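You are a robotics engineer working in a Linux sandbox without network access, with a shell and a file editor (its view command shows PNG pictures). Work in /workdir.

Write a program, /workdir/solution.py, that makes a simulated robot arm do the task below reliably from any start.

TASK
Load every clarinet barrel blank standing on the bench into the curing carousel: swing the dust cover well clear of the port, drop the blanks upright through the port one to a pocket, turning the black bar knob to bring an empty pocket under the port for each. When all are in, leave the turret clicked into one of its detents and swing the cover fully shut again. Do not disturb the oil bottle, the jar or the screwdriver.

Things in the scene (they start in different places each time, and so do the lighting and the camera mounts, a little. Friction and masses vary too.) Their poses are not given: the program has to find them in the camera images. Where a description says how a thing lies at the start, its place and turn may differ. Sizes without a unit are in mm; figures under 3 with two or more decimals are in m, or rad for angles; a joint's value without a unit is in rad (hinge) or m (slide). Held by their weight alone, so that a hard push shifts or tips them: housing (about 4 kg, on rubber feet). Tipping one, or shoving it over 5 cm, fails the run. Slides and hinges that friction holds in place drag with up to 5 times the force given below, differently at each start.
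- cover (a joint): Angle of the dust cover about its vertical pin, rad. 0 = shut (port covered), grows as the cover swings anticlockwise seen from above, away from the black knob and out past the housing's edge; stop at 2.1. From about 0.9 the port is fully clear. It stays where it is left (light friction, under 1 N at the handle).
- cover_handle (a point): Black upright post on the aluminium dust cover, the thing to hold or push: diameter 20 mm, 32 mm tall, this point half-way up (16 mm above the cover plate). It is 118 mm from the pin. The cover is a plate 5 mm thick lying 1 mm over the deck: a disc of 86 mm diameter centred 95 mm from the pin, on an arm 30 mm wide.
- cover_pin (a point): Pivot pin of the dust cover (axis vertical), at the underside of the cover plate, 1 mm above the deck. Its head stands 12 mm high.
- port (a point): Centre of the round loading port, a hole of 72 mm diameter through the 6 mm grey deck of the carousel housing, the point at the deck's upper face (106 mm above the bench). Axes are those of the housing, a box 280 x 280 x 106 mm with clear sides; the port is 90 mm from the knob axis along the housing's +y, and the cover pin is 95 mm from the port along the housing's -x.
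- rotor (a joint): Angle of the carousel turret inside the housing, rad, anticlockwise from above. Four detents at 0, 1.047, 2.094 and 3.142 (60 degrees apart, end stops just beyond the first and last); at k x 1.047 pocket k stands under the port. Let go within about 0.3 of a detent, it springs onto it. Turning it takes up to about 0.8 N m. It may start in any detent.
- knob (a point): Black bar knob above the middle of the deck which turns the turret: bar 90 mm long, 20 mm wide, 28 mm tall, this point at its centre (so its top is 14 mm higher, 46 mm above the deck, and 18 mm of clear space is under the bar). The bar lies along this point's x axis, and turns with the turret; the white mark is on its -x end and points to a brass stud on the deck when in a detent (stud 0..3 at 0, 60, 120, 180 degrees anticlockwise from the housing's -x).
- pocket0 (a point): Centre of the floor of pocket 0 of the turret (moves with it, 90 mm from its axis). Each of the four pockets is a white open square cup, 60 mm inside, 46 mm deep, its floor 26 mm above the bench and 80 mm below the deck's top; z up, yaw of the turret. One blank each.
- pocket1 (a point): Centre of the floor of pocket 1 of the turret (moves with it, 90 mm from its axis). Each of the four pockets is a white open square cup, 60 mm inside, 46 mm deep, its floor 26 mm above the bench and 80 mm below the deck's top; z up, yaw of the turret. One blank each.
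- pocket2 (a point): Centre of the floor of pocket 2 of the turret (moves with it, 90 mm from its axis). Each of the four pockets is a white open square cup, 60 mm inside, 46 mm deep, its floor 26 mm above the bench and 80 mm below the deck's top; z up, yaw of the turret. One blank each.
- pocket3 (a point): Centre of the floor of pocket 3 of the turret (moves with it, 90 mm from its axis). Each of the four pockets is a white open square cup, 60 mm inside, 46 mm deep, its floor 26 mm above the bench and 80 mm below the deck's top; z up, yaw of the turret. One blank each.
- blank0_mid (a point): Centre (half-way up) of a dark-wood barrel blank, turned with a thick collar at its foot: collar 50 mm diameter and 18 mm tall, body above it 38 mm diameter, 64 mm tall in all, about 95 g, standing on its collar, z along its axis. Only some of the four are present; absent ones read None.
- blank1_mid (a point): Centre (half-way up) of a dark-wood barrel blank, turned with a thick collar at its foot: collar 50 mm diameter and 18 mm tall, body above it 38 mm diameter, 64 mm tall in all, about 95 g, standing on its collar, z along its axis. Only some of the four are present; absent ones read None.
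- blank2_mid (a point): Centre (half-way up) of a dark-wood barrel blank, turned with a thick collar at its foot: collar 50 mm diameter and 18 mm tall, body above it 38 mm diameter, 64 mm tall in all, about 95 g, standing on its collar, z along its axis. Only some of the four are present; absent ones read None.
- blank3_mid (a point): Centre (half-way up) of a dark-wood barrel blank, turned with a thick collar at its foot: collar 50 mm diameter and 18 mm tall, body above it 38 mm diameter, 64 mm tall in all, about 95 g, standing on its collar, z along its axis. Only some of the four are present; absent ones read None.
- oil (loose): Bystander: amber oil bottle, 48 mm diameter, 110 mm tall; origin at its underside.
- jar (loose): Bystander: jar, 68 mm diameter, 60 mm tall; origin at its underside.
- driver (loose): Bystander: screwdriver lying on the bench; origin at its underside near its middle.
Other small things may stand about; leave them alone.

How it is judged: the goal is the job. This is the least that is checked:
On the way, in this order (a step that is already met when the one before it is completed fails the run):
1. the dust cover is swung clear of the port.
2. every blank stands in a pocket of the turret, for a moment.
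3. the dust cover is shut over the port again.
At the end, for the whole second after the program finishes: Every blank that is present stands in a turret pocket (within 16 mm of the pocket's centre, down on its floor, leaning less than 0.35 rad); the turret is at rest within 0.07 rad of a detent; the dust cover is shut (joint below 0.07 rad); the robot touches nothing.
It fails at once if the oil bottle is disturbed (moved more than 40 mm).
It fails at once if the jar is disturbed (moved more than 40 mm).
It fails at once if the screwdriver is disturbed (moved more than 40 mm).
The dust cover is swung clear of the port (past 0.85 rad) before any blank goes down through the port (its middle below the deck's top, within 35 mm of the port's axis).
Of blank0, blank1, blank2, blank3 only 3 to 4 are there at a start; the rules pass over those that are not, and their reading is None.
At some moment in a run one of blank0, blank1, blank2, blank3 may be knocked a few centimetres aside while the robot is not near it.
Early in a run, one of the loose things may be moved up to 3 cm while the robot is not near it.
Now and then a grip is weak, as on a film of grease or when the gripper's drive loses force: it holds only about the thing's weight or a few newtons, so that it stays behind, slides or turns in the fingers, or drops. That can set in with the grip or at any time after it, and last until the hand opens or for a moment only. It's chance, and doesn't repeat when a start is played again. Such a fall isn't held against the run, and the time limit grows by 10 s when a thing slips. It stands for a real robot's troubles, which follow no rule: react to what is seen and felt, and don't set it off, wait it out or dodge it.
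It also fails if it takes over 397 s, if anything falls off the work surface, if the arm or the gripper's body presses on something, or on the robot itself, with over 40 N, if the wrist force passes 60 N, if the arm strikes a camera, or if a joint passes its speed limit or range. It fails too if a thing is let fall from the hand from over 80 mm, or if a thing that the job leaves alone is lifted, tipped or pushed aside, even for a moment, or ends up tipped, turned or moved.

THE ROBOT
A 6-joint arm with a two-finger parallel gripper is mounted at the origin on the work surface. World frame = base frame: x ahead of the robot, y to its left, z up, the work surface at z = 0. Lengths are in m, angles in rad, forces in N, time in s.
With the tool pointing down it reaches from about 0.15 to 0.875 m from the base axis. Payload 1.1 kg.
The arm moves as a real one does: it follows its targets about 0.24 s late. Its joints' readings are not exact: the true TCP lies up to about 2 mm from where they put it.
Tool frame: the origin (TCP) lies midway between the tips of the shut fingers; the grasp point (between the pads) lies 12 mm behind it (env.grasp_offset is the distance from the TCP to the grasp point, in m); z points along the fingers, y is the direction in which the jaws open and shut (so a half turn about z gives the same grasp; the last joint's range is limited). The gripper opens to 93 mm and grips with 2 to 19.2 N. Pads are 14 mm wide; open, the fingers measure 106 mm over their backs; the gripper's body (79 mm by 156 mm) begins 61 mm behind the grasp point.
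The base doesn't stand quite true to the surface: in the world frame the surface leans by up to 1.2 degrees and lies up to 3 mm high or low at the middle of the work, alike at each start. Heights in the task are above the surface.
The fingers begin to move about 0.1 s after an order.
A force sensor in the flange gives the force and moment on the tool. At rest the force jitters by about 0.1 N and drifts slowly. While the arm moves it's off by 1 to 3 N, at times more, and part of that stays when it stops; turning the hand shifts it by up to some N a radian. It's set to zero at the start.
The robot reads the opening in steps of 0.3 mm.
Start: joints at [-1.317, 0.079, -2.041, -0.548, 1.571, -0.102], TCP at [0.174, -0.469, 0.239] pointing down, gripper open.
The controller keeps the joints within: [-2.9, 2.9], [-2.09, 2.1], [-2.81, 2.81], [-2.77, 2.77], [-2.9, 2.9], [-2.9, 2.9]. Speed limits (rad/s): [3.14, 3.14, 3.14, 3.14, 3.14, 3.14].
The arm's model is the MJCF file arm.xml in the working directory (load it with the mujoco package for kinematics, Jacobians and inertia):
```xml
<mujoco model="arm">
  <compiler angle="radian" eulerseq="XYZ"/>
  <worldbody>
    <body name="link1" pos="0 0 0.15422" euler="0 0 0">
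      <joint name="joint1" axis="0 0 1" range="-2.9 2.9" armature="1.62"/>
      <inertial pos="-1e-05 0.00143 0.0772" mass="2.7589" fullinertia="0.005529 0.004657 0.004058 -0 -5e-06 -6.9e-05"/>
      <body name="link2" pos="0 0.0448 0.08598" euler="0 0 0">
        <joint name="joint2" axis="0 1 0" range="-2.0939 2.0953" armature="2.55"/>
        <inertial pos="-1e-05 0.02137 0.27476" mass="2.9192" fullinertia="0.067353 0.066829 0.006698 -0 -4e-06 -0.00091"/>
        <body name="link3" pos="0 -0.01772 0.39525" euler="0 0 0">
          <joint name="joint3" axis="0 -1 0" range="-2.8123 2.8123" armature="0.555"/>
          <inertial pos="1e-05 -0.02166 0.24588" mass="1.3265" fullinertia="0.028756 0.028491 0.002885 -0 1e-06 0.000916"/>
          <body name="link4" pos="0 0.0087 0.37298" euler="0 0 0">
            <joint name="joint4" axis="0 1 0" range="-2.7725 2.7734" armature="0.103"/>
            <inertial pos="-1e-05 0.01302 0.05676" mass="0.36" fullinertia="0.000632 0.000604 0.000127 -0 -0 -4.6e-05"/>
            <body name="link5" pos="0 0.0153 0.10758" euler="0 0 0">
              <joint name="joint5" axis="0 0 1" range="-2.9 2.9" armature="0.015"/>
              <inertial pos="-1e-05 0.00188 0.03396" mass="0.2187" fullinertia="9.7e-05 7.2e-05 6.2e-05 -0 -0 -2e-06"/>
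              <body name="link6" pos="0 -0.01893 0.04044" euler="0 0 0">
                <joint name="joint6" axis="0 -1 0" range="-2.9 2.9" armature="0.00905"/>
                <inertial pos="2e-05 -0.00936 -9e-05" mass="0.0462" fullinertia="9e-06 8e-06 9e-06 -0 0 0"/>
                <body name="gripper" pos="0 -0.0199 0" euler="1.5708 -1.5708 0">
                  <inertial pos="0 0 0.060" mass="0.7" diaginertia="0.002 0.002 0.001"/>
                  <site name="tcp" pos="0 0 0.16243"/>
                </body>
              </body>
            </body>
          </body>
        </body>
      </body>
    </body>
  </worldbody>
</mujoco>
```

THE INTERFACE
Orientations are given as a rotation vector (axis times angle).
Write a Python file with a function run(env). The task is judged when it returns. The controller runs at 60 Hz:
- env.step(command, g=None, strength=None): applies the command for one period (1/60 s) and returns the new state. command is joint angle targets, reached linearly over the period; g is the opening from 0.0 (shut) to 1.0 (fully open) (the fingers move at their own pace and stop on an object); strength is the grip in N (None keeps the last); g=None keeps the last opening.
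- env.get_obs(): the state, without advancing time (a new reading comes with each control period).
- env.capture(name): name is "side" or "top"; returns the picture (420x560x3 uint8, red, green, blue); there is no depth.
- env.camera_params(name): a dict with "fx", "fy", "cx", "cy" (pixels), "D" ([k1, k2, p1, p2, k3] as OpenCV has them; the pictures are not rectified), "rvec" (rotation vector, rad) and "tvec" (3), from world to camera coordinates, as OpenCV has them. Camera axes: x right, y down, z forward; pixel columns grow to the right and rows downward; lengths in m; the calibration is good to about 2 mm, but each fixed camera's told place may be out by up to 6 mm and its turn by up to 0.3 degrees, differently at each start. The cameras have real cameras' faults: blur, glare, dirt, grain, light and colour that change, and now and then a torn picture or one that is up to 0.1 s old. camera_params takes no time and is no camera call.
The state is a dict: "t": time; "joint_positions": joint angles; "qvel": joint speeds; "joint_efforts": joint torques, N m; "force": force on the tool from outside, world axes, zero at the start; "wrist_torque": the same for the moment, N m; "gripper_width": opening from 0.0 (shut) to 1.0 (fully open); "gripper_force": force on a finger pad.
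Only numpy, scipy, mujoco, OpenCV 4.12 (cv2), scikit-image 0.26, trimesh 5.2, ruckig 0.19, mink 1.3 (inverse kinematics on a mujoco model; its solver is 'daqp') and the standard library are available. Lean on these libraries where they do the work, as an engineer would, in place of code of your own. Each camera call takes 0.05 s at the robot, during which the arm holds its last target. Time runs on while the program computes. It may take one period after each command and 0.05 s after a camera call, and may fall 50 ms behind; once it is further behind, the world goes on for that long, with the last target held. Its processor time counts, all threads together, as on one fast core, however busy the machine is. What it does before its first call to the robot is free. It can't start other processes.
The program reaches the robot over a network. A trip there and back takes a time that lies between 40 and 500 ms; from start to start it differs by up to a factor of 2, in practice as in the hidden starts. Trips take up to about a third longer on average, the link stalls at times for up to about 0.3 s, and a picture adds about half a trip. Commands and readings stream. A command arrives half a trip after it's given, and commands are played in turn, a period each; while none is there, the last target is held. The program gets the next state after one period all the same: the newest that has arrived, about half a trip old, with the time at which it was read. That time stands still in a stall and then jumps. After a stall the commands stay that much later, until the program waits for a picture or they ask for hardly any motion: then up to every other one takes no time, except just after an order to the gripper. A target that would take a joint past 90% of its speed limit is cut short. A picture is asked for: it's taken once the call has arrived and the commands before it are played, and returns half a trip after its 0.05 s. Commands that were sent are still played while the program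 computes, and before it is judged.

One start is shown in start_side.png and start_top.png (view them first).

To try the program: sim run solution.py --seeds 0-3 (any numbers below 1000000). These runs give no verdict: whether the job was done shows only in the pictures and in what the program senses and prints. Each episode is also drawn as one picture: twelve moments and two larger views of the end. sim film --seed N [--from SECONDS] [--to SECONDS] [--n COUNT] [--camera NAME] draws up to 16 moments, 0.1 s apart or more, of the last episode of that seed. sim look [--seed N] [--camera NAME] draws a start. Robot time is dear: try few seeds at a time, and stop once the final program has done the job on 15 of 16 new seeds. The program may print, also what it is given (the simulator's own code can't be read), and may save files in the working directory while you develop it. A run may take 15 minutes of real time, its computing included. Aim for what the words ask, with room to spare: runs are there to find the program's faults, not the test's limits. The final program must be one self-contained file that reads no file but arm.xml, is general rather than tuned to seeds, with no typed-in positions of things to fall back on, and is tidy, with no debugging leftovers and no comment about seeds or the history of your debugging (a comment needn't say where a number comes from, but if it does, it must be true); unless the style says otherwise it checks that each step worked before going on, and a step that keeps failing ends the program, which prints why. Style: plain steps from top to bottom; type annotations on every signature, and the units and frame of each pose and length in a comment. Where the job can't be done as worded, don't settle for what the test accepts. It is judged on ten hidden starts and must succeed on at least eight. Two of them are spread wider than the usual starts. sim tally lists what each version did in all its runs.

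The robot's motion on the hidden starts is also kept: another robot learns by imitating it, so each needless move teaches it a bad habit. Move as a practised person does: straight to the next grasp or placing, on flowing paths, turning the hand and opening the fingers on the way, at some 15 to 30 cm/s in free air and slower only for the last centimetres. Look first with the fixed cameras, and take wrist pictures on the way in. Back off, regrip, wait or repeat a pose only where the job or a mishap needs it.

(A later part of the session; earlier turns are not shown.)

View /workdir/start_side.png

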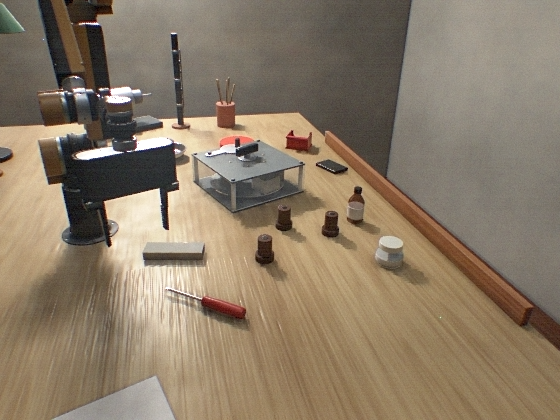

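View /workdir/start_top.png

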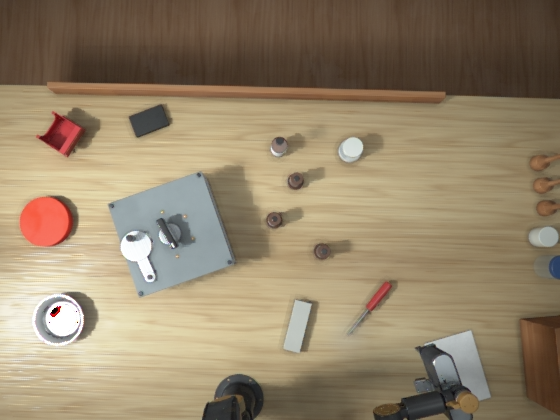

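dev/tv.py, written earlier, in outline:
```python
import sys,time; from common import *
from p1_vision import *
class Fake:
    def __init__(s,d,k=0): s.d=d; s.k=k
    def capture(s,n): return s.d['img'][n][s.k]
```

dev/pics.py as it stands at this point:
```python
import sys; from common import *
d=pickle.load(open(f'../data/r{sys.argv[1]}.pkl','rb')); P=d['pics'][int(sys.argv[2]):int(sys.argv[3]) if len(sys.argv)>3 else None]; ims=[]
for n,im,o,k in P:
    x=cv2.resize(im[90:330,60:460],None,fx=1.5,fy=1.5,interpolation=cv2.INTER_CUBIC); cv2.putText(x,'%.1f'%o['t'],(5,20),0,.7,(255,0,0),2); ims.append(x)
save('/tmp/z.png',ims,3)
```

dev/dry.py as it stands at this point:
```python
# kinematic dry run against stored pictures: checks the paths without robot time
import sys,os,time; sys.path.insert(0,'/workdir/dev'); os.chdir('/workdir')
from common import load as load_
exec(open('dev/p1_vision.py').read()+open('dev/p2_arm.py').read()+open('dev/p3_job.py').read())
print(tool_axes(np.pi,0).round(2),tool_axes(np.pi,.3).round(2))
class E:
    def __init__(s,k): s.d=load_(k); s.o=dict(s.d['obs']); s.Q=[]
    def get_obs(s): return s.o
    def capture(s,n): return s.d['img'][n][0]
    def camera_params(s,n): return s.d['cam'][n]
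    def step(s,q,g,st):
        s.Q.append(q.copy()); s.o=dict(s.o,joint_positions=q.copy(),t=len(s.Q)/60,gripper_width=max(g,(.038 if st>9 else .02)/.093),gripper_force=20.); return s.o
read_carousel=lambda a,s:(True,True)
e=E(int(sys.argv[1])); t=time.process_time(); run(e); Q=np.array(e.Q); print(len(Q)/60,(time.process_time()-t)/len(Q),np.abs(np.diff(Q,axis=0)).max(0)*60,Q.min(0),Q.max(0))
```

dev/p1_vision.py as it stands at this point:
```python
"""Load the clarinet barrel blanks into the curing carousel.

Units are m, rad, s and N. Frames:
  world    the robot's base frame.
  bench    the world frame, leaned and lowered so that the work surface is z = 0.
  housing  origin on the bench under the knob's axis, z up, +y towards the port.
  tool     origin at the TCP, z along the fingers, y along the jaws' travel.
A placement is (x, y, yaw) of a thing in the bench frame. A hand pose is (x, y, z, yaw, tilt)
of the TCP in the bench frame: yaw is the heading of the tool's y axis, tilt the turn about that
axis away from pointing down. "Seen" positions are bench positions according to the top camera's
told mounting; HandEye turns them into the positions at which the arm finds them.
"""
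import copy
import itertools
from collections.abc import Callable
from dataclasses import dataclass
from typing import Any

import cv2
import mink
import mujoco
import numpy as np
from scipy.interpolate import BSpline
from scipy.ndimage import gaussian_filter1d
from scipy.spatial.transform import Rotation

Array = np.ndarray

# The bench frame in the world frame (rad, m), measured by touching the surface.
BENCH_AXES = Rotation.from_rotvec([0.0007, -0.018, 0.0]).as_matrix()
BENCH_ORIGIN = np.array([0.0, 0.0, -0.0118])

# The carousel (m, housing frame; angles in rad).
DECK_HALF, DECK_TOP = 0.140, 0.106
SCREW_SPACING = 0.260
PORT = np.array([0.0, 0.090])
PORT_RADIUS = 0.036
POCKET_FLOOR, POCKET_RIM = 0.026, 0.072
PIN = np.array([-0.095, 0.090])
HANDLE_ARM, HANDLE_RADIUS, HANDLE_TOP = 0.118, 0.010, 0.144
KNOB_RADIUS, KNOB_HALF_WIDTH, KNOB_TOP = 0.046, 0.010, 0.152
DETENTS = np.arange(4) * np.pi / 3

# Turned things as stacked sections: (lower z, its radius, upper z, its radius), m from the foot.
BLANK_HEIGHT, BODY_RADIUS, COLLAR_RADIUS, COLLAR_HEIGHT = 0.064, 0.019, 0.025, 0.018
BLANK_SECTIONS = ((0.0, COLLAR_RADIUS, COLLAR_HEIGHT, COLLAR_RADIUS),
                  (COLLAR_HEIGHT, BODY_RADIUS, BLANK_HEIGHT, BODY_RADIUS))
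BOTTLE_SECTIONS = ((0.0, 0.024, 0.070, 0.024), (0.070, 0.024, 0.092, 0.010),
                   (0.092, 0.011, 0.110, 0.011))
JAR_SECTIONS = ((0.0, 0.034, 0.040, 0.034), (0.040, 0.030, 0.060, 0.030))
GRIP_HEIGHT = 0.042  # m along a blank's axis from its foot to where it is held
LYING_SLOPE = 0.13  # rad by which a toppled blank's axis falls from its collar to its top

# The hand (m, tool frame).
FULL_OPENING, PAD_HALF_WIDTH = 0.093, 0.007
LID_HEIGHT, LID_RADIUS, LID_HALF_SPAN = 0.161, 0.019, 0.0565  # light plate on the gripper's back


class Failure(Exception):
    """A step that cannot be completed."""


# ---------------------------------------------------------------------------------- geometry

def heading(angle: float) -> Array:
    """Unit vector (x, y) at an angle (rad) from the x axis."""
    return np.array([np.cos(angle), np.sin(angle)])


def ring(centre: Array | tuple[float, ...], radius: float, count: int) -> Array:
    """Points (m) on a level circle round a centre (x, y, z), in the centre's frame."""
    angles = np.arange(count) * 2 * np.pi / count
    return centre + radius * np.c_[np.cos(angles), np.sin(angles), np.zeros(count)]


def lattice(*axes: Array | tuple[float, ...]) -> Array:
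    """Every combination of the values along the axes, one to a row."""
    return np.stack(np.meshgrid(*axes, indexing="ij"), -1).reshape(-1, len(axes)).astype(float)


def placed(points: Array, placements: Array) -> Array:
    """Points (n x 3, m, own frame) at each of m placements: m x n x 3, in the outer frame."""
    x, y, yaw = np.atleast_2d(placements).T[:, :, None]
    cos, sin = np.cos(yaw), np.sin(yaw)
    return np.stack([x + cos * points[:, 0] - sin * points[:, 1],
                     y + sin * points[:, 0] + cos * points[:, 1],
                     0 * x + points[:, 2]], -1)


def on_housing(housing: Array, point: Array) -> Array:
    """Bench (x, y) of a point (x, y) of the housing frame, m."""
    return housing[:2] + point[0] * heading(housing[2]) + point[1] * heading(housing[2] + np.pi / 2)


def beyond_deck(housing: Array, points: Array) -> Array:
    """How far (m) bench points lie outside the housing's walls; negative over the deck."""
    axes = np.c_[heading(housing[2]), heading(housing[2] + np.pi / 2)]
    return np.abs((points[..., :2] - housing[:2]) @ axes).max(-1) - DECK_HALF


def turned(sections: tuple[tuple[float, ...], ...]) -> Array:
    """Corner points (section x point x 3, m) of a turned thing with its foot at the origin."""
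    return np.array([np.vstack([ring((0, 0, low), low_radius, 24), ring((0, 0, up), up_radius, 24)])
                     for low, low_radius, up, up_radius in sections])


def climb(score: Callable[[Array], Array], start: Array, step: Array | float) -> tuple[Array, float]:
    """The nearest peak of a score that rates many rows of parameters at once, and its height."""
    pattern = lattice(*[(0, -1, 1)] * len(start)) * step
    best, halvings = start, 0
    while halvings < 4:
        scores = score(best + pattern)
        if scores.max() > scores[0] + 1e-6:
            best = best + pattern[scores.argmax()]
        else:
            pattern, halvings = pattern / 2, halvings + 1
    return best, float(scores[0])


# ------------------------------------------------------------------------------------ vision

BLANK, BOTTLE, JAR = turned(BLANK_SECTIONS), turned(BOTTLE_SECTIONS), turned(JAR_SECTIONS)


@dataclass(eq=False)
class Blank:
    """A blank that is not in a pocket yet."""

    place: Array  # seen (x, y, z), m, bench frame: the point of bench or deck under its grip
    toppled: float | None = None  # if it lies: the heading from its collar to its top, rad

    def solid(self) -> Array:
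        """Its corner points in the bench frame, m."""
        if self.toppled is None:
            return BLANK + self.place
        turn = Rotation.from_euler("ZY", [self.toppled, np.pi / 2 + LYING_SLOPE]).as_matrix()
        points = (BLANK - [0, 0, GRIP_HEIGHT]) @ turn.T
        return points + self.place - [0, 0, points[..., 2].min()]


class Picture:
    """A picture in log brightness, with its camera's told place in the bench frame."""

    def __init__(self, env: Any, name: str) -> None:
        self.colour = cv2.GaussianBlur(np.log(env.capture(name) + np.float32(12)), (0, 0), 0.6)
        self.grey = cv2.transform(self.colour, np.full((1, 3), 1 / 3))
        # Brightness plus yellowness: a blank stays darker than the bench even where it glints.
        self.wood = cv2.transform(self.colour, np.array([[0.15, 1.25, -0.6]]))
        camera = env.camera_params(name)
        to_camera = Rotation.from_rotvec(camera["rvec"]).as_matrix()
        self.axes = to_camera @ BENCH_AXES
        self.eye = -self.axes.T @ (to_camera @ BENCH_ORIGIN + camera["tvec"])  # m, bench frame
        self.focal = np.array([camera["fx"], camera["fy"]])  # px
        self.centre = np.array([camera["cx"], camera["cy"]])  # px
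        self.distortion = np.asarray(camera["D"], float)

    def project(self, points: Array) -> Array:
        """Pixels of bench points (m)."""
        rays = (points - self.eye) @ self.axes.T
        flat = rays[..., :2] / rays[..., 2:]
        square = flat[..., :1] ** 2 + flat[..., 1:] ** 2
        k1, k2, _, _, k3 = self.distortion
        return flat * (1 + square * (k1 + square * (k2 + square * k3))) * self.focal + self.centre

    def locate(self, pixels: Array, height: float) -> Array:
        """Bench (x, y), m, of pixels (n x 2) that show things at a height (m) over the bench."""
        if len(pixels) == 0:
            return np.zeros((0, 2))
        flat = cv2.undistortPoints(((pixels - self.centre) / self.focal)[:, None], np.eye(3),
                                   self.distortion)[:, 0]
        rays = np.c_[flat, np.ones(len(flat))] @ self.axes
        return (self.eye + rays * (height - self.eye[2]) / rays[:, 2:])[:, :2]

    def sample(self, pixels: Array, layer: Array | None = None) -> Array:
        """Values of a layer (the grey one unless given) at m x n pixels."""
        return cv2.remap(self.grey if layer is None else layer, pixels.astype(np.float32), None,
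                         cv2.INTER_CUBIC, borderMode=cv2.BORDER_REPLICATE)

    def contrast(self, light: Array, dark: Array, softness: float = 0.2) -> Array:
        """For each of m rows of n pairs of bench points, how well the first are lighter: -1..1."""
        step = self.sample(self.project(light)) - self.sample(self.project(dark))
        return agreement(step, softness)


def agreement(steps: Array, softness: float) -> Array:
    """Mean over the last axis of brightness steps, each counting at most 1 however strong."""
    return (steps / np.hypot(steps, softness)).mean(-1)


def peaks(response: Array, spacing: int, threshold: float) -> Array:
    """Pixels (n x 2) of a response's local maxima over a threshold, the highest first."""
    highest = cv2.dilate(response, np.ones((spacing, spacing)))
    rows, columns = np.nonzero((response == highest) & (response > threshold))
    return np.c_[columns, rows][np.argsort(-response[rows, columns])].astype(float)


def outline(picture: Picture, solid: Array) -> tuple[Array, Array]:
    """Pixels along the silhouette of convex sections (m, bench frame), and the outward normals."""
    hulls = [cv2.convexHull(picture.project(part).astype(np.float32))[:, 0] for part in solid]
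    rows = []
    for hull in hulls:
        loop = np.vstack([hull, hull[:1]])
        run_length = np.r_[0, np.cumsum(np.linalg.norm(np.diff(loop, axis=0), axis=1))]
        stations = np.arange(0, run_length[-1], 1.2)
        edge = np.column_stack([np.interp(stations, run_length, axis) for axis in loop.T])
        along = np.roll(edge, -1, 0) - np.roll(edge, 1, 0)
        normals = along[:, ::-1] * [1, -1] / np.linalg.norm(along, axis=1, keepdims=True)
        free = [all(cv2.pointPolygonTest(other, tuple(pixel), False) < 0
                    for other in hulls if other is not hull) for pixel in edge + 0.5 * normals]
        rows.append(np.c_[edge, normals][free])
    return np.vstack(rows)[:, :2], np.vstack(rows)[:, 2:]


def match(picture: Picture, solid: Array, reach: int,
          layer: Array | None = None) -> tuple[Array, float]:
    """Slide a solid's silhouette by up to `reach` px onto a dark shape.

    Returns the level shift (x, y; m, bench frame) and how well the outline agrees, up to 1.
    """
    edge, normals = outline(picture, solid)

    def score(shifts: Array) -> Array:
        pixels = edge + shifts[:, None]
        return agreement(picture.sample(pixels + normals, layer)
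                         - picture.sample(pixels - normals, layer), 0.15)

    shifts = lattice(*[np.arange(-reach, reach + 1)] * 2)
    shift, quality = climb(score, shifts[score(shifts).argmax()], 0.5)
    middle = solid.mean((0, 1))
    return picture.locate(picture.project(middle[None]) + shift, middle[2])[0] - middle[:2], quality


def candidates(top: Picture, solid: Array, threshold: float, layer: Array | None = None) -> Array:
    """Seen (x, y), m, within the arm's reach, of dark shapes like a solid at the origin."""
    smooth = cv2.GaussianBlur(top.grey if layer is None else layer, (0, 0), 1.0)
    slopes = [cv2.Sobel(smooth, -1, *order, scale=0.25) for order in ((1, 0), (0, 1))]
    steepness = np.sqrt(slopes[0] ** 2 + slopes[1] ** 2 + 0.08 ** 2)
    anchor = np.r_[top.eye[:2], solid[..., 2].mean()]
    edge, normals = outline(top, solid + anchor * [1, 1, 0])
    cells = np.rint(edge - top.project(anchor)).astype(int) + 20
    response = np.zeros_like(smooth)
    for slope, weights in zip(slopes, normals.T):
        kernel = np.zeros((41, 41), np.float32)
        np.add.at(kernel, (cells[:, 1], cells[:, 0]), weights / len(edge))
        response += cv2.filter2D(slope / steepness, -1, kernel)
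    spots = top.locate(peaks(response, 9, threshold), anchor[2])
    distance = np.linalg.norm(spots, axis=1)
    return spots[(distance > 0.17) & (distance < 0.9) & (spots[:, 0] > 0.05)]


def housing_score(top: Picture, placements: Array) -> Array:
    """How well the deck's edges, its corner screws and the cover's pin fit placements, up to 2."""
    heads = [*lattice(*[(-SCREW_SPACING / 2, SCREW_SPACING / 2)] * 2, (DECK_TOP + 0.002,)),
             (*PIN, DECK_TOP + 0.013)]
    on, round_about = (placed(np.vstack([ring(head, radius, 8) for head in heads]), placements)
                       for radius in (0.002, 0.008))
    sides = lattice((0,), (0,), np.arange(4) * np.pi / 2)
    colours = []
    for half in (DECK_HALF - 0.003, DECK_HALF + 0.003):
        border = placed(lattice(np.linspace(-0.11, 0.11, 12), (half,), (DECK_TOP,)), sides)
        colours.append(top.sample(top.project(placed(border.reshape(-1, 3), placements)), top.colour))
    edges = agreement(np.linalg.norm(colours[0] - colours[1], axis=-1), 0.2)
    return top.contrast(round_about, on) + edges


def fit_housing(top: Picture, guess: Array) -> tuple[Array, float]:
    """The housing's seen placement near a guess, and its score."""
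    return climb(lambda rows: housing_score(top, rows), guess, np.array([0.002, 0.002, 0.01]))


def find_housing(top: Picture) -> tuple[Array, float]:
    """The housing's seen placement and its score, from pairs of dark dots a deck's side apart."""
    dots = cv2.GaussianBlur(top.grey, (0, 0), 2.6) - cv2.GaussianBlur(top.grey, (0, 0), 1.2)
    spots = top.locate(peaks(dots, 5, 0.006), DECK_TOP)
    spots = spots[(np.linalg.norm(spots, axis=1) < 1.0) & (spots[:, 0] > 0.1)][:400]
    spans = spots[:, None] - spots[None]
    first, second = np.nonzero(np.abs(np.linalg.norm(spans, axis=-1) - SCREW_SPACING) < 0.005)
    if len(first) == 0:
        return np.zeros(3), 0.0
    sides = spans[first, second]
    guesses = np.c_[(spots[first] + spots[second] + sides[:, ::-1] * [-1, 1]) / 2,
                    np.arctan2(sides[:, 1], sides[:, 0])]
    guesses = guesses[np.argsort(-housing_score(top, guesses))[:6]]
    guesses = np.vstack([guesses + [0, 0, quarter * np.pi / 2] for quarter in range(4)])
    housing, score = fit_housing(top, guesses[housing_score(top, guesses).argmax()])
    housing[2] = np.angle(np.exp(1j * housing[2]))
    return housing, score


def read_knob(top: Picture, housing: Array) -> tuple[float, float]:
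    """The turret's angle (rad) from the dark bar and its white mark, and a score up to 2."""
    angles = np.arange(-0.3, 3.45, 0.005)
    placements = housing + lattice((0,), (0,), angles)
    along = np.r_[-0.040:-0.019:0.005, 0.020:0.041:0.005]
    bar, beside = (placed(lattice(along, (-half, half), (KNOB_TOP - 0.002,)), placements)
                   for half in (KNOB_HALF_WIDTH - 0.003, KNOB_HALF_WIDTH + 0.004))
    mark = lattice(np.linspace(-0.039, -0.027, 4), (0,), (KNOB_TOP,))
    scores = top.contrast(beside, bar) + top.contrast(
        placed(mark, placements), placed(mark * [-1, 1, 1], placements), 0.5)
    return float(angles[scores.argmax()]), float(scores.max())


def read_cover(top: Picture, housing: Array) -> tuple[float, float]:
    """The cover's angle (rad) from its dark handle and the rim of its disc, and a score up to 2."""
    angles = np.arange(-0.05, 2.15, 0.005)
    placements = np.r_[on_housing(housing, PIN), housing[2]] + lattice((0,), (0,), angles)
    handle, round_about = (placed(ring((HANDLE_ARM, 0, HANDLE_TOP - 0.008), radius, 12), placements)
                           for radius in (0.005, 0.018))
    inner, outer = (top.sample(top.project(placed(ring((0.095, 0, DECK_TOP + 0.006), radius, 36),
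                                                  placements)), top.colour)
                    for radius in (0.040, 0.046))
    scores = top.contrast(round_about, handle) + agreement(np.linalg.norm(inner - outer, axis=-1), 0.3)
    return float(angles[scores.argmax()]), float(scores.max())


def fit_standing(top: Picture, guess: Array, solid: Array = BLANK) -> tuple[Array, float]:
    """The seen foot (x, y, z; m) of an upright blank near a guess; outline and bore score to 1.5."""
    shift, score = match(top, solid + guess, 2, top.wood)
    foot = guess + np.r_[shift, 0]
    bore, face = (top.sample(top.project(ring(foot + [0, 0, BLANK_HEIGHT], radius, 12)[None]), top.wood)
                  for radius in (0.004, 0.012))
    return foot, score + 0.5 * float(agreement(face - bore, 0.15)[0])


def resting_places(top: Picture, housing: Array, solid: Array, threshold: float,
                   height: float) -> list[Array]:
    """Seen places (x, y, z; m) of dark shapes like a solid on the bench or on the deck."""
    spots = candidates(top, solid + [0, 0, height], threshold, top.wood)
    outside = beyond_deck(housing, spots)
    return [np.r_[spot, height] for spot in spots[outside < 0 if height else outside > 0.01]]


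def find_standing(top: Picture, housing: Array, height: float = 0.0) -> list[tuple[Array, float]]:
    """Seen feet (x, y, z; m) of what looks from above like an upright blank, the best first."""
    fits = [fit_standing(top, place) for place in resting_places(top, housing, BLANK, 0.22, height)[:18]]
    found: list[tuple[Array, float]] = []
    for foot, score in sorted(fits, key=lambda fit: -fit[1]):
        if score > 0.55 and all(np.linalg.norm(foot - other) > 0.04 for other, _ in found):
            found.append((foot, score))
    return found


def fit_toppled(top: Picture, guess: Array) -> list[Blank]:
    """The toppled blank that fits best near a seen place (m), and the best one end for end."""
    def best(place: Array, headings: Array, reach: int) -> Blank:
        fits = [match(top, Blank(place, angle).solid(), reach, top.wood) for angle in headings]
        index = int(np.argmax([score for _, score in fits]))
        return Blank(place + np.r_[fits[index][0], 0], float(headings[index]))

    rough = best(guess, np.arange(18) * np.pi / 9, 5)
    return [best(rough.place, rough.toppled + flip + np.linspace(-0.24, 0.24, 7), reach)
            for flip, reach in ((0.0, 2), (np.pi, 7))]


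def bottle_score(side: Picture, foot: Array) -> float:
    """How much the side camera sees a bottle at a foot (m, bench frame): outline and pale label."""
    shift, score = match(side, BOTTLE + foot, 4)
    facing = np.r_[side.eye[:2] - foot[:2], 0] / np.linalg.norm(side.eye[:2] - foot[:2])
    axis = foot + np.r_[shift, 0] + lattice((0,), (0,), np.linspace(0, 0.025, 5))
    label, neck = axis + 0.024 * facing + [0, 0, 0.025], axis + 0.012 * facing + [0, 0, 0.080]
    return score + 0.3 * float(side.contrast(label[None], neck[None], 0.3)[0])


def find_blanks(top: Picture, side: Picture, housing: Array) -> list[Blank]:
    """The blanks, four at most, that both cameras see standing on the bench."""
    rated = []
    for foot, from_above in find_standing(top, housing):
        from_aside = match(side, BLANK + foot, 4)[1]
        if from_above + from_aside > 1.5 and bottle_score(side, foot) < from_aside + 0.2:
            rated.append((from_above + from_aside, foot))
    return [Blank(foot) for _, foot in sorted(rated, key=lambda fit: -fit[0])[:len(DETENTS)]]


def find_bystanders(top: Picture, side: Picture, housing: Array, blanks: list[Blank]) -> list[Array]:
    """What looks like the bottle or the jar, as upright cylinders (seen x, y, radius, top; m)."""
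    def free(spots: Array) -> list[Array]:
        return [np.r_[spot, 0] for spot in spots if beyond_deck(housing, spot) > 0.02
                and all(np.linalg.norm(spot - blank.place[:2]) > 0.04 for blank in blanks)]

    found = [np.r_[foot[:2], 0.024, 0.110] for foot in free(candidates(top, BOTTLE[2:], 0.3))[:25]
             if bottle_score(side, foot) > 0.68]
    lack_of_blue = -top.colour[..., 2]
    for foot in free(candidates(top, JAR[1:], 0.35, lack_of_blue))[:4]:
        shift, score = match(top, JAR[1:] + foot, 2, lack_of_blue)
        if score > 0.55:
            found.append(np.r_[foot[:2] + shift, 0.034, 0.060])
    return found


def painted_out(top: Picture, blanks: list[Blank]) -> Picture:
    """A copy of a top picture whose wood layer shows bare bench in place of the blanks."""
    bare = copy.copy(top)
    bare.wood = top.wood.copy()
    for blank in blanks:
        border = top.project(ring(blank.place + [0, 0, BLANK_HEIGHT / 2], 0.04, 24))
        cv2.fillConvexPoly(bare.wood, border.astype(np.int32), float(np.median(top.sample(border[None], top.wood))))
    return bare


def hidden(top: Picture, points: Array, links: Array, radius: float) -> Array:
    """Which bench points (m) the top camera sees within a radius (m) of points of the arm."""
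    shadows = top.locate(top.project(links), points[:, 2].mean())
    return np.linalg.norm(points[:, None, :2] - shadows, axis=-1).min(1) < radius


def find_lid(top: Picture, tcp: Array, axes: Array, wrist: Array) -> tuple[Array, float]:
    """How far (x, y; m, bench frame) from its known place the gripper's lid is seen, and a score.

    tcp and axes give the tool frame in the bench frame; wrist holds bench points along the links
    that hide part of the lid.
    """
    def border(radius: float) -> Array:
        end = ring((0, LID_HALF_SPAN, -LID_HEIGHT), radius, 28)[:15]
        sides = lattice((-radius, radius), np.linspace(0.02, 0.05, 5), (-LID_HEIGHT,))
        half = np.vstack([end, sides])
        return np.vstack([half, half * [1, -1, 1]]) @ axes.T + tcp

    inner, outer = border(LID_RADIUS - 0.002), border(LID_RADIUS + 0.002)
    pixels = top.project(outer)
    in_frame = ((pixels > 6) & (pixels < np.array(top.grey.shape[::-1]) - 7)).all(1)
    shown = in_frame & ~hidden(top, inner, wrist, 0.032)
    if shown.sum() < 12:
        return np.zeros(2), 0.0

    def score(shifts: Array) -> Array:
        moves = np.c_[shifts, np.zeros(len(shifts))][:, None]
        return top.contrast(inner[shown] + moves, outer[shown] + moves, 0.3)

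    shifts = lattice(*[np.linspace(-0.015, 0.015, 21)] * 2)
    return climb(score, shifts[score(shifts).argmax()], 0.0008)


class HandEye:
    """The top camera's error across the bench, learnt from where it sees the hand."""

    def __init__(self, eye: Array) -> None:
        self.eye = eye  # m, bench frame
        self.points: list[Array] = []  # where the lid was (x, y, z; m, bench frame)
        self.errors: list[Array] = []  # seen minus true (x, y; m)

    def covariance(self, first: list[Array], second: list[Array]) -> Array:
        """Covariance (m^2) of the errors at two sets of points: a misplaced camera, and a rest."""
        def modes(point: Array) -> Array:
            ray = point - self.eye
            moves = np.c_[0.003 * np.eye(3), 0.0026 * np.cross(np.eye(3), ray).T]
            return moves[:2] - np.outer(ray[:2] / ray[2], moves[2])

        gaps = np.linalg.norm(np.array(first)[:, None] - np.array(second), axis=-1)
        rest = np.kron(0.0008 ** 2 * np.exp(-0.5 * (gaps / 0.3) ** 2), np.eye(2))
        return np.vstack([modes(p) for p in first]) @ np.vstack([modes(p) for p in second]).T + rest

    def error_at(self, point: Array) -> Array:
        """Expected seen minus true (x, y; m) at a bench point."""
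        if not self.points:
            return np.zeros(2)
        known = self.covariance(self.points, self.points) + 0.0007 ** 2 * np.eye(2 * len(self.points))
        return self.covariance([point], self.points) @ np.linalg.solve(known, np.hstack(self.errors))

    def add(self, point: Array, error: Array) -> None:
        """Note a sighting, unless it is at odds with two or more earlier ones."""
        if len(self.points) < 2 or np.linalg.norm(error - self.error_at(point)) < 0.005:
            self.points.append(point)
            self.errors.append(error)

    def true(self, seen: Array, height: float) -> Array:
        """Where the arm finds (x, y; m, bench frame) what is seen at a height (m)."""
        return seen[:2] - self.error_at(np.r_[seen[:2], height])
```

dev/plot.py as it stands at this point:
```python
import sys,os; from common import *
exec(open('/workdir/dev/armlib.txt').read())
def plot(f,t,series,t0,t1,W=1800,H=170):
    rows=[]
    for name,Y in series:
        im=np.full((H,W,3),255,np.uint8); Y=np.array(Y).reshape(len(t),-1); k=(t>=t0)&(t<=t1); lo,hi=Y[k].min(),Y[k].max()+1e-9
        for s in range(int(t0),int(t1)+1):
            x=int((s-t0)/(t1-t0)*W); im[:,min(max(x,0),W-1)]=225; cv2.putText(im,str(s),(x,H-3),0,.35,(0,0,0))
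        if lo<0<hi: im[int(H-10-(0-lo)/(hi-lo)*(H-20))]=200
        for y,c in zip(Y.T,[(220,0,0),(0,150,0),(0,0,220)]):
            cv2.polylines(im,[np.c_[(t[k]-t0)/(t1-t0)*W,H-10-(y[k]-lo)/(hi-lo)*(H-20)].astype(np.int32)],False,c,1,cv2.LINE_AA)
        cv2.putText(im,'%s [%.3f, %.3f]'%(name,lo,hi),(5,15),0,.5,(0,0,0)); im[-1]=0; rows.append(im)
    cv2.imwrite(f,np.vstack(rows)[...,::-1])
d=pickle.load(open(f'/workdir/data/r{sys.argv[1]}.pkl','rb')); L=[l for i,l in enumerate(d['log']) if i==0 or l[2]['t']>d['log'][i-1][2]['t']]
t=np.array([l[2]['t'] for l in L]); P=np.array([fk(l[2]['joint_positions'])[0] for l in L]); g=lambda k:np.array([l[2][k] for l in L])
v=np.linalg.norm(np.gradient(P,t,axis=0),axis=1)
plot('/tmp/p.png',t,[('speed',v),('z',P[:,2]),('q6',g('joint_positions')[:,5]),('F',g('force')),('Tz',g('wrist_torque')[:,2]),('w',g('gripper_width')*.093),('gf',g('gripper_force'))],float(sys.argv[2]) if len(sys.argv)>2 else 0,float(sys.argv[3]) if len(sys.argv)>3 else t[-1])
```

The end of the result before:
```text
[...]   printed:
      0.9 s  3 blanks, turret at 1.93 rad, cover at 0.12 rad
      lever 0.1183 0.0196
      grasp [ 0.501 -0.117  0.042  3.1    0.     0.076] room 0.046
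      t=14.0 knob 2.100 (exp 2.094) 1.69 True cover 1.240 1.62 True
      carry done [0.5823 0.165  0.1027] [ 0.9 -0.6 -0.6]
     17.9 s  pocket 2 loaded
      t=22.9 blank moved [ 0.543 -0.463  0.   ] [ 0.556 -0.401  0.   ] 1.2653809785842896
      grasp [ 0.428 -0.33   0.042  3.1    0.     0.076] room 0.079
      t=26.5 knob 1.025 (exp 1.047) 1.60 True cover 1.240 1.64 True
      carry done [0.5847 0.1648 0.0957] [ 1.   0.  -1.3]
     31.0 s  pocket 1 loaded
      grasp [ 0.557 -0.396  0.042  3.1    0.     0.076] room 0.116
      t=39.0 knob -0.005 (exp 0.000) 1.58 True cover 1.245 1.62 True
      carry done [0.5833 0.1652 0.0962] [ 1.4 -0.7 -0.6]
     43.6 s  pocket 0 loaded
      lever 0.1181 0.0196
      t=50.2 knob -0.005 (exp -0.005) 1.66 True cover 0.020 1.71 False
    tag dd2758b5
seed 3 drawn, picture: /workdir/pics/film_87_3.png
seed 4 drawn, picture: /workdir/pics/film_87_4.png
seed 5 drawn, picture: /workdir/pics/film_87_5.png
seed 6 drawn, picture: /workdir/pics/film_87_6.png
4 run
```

```bash
cd /workdir/dev; python plot.py 4 40 76; python - <<'E'
from tv import *
d=pickle.load(open('../data/r4.pkl','rb')); ims=[]
class F:
    def __init__(s,im): s.im=im
    def capture(s,n): return s.im
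    def camera_params(s,n): return d['cam'][n]
H=None
for n,im,o,k in d['pics']:
    if n!='top': continue
    top=Picture(F(im),'top')
    if H is None: H=find_housing(top)[0]
    if o['t']<1 or 13<o['t']<14 or 24<o['t']<25 or 36<o['t']<37 or 45<o['t']<70:
        g=lattice(.08-np.arange(400)*.0004,.13-np.arange(450)*.0004,(.152,)); x=top.sample(top.project(placed(g,H).reshape(400,450,3)),im)
        a=read_knob(top,H)[0]
        for s in(-1,1): cv2.line(x,*[(int((.13-p[1])/.0004),int((.08-p[0])/.0004)) for p in [t*heading(a)+s*.01*heading(a+np.pi/2) for t in(-.045,.045)]],(0,255,0),1)
        cv2.putText(x,'%.1f %.3f'%(o['t'],a),(5,20),0,.7,(255,0,0),2); ims.append(x)
save('/tmp/z.png',ims,4)
E
cd ..; sim film --seed 3 --from 32.6 --to 35.6 --n 16 --camera side
```

View /tmp/p.png

View /tmp/z.png

View /workdir/pics/part_2_3.png

```text
picture: /workdir/pics/part_2_3.png
```

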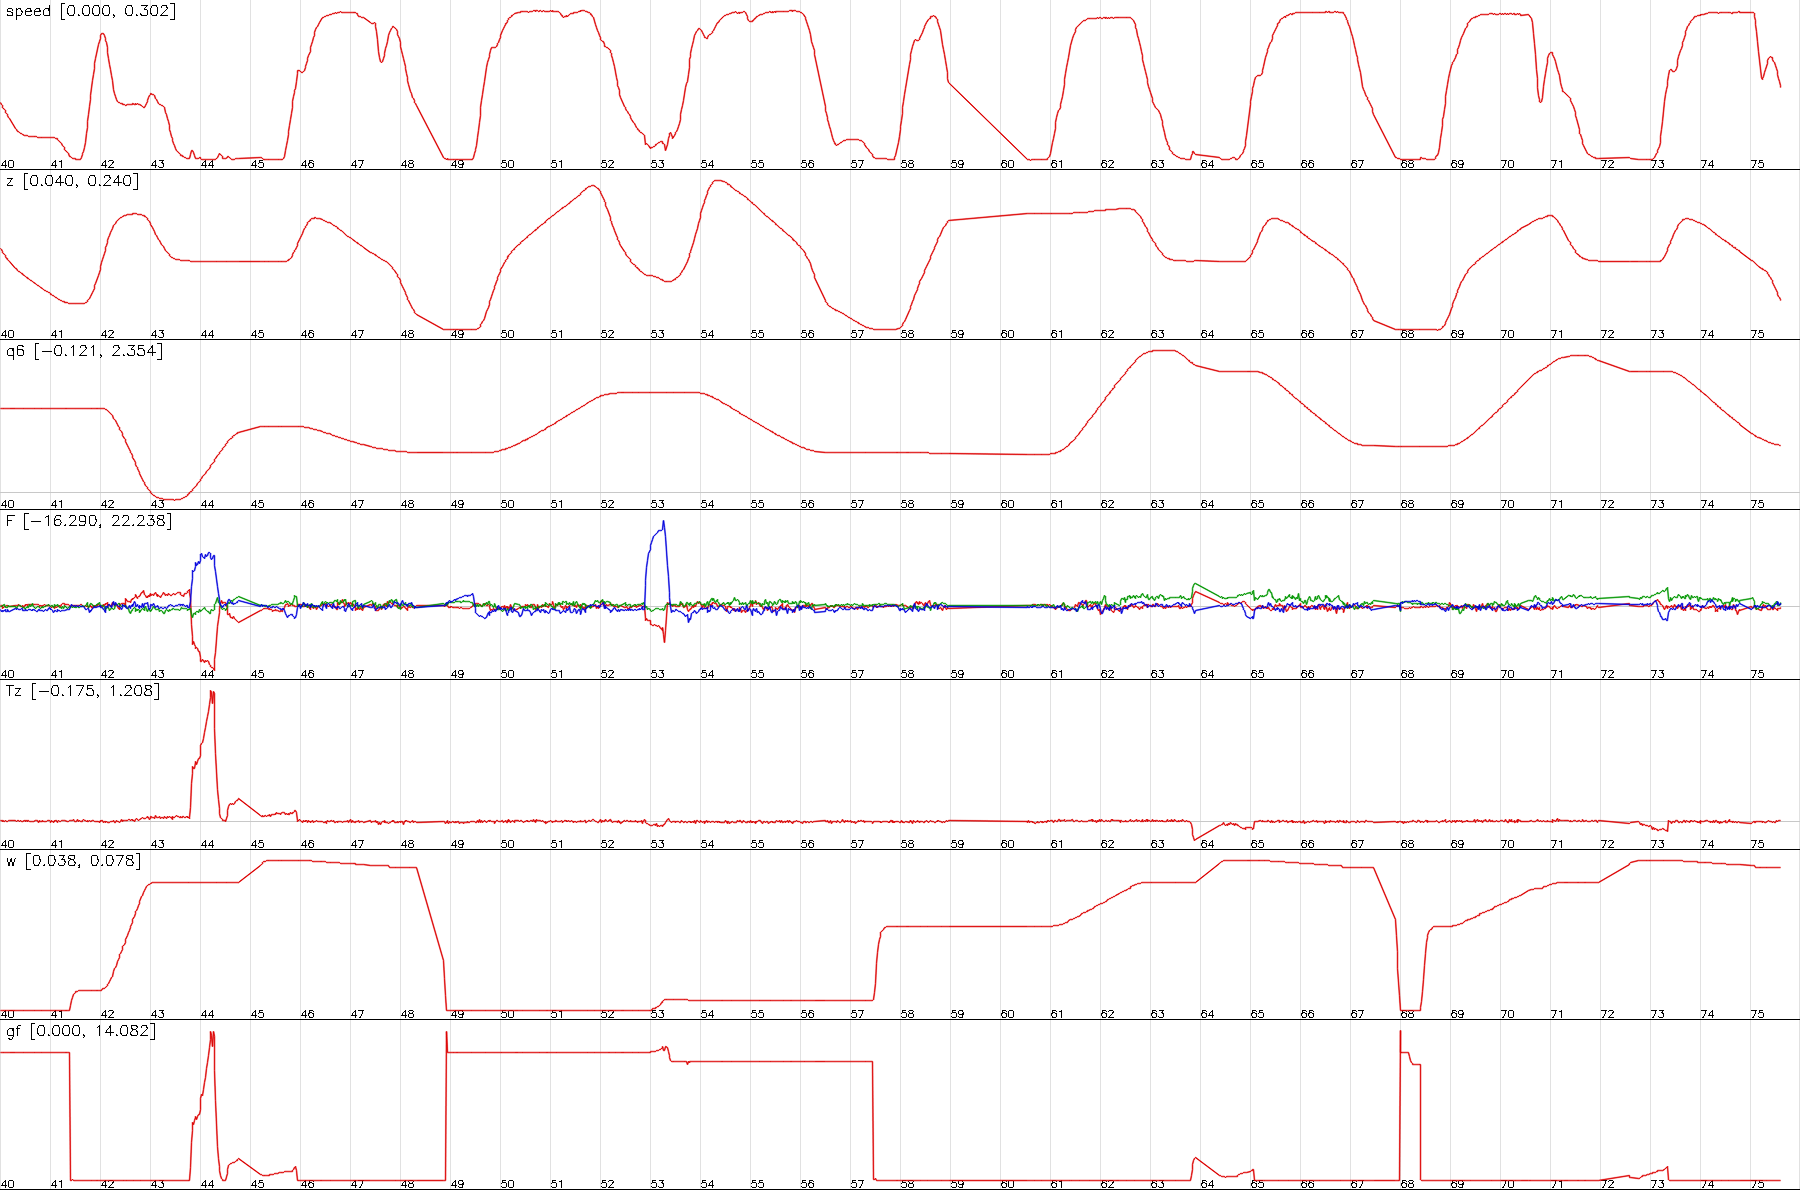

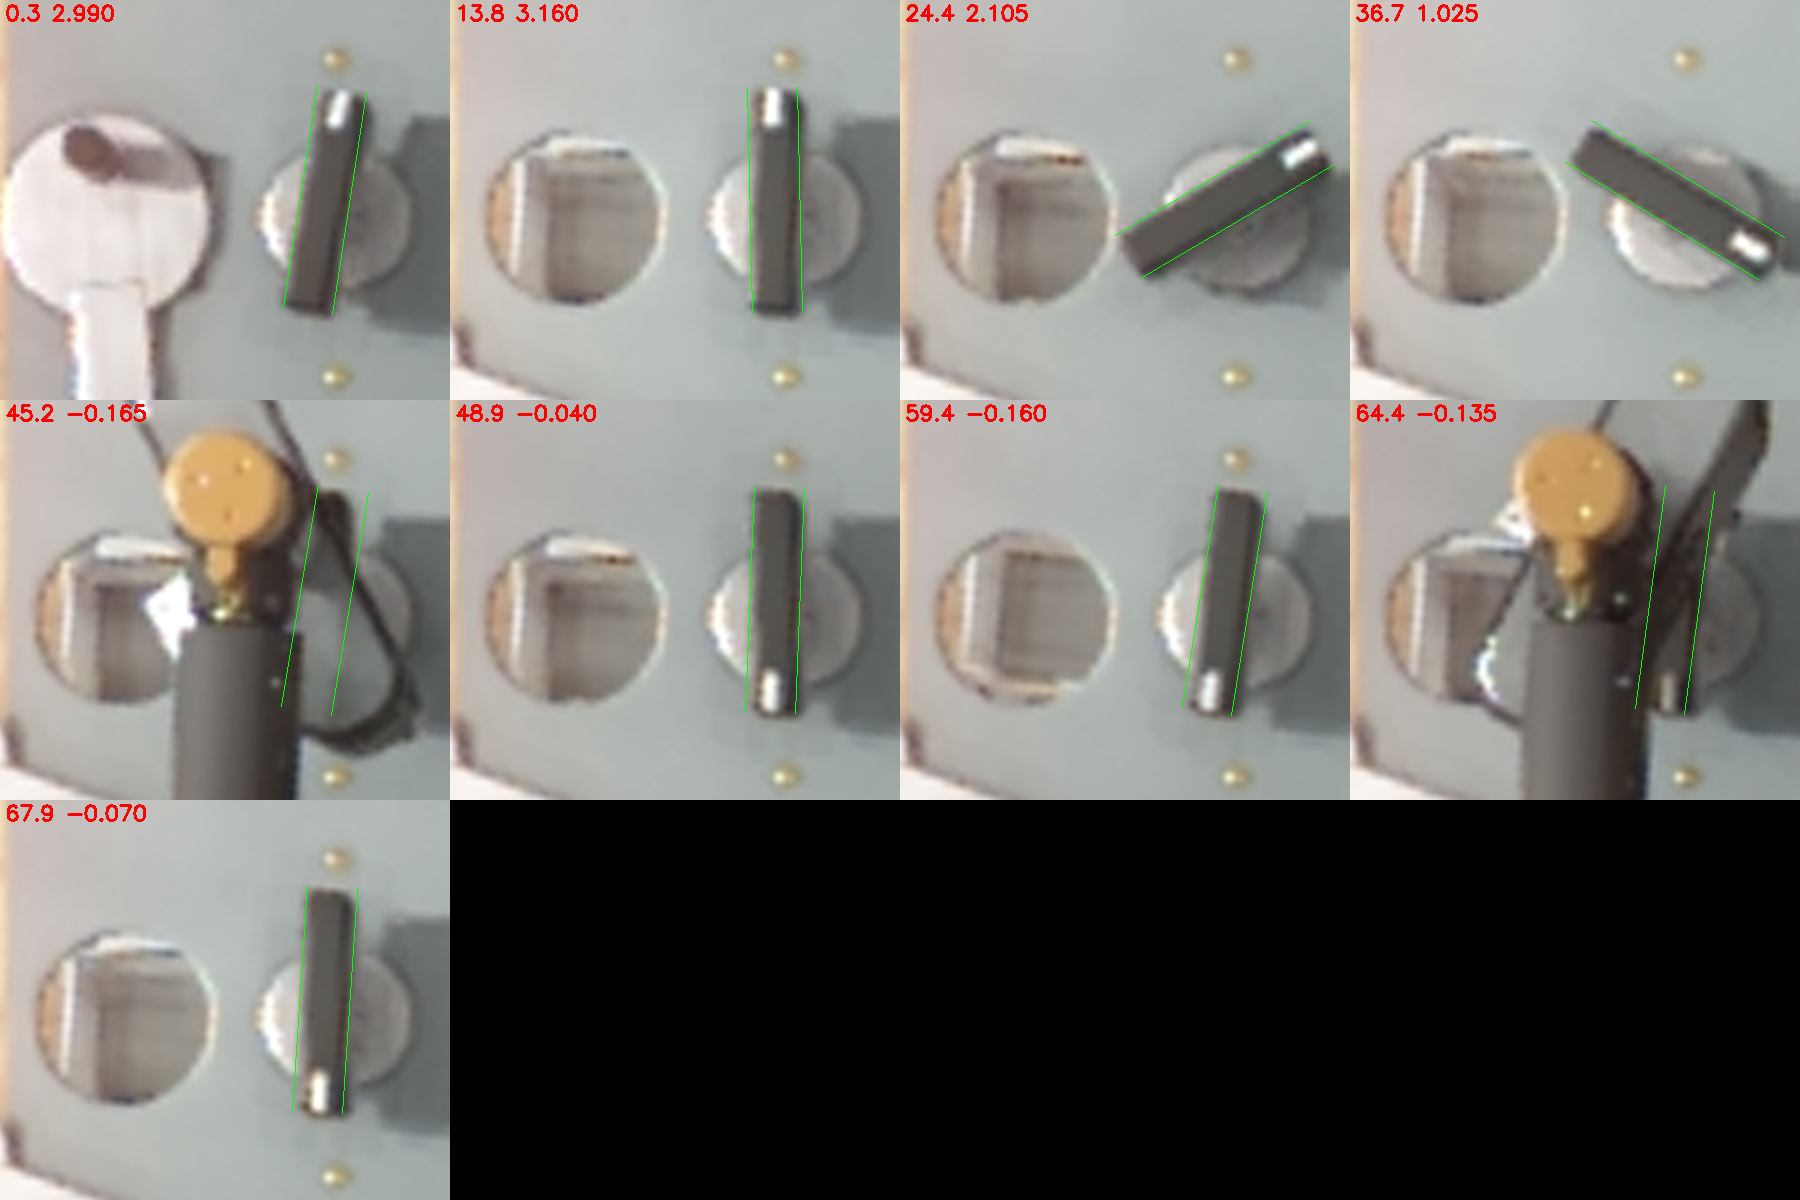

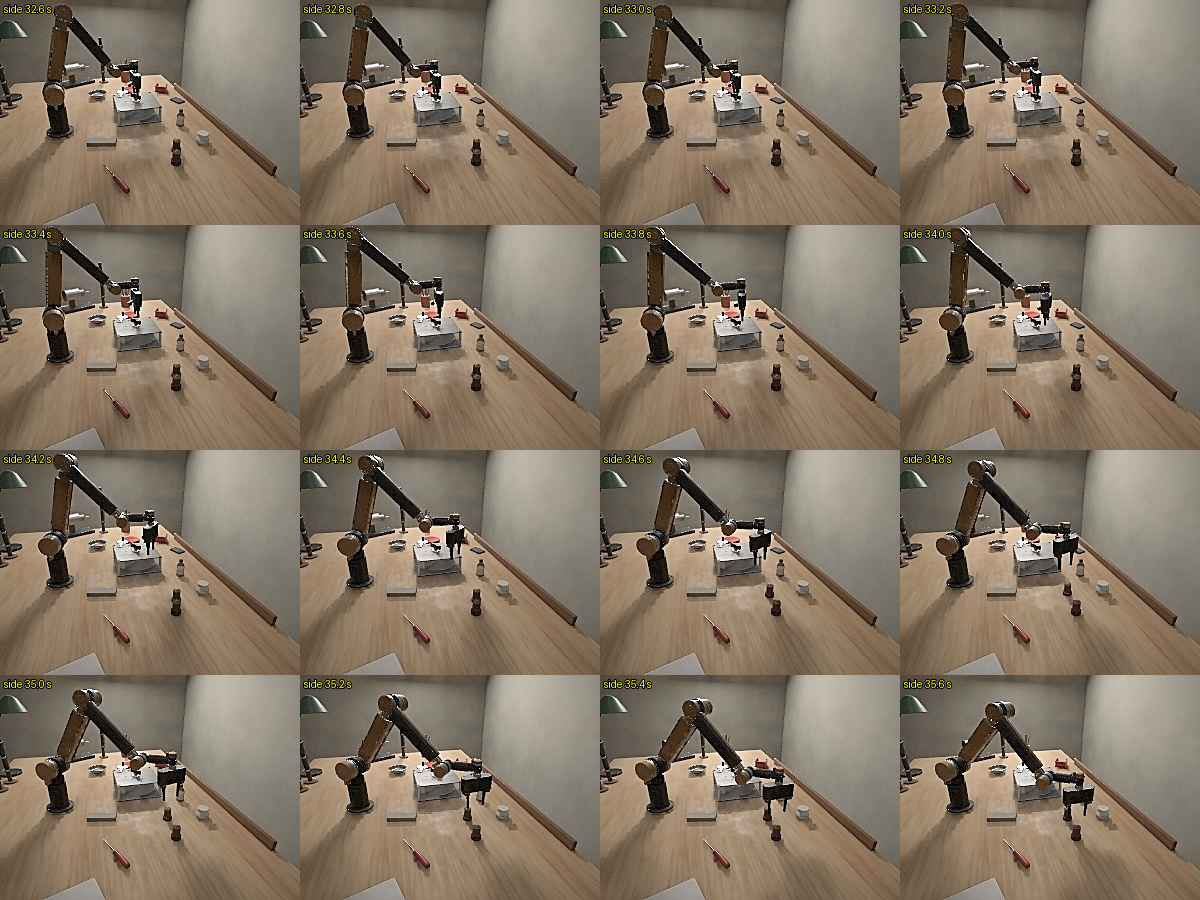

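```bash
cd /workdir/dev; python - <<'E'
s=open('p1_vision.py').read()
a=s.index('def read_knob'); b=s.index('def read_cover')
s=s[:a]+'''def read_knob(top: Picture, housing: Array) -> tuple[float, float]:
    """The turret's angle (rad), and how well the dark bar and its white mark fit, up to 2."""
    angles = np.arange(-0.3, 3.45, 0.02)
    placements = housing + lattice((0,), (0,), angles)
    along = np.r_[-0.040:-0.019:0.005, 0.020:0.041:0.005]
    bar, beside = (placed(lattice(along, (-half, half), (KNOB_TOP - 0.002,)), placements)
                   for half in (KNOB_HALF_WIDTH - 0.003, KNOB_HALF_WIDTH + 0.004))
    mark = lattice(np.linspace(-0.039, -0.027, 4), (0,), (KNOB_TOP,))
    scores = top.contrast(beside, bar) + top.contrast(
        placed(mark, placements), placed(mark * [-1, 1, 1], placements), 0.5)

    # The silhouette, free to shift, gives the angle more exactly than a bar on the fitted axis.
    box = lattice((-0.045, 0.045), (-KNOB_HALF_WIDTH, KNOB_HALF_WIDTH), (KNOB_TOP - 0.028, KNOB_TOP))
    fine = angles[scores.argmax()] + np.linspace(-0.15, 0.15, 13)
    fits = np.array([match(top, placed(box, housing + [0, 0, angle]), 1)[1] for angle in fine])
    weights = np.clip(fits - (0.6 * fits.max() + 0.4 * fits.min()), 1e-9, None)
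    return float(np.average(fine, weights=weights)), float(scores.max())


'''+s[b:]
open('p1_vision.py','w').write(s)
E
cat > tk.py <<'E'
from tv import *
exec(open('armlib.txt').read())
class F:
    def __init__(s,im,d): s.im=im; s.d=d
    def capture(s,n): return s.im
    def camera_params(s,n): return s.d['cam'][n]
if __name__=='__main__':
  for sd in sys.argv[1:]:
    d=pickle.load(open(f'../data/r{sd}.pkl','rb')); H=None; out=[]
    for n,im,o,k in d['pics']:
        if n!='top': continue
        top=Picture(F(im,d),'top')
        if H is None: H=find_housing(top)[0]; continue
        if fk(o['joint_positions'])[0][2]<.06:
            t=time.process_time(); a=read_knob(top,H)[0]; t=time.process_time()-t; k=round(a/1.0472); out.append('%d:%+.3f'%(k,a-k*1.0472))
    print(sd,out,round(t,3))
E
python tk.py 2 3 4 5 6
```

```text
2 ['0:-0.000', '1:-0.024', '2:+0.010', '3:-0.039'] 0.008
3 ['0:-0.018', '1:-0.015', '2:-0.008', '2:-0.004', '3:-0.003', '3:-0.003'] 0.008
4 ['3:-0.027', '2:+0.015', '1:-0.013', '0:-0.012', '0:-0.041', '0:-0.042', '0:-0.041', '0:-0.042', '0:-0.037'] 0.008
5 ['2:+0.059', '1:-0.005', '0:+0.012'] 0.008
6 ['2:+0.020', '1:-0.013', '0:+0.028'] 0.008
```

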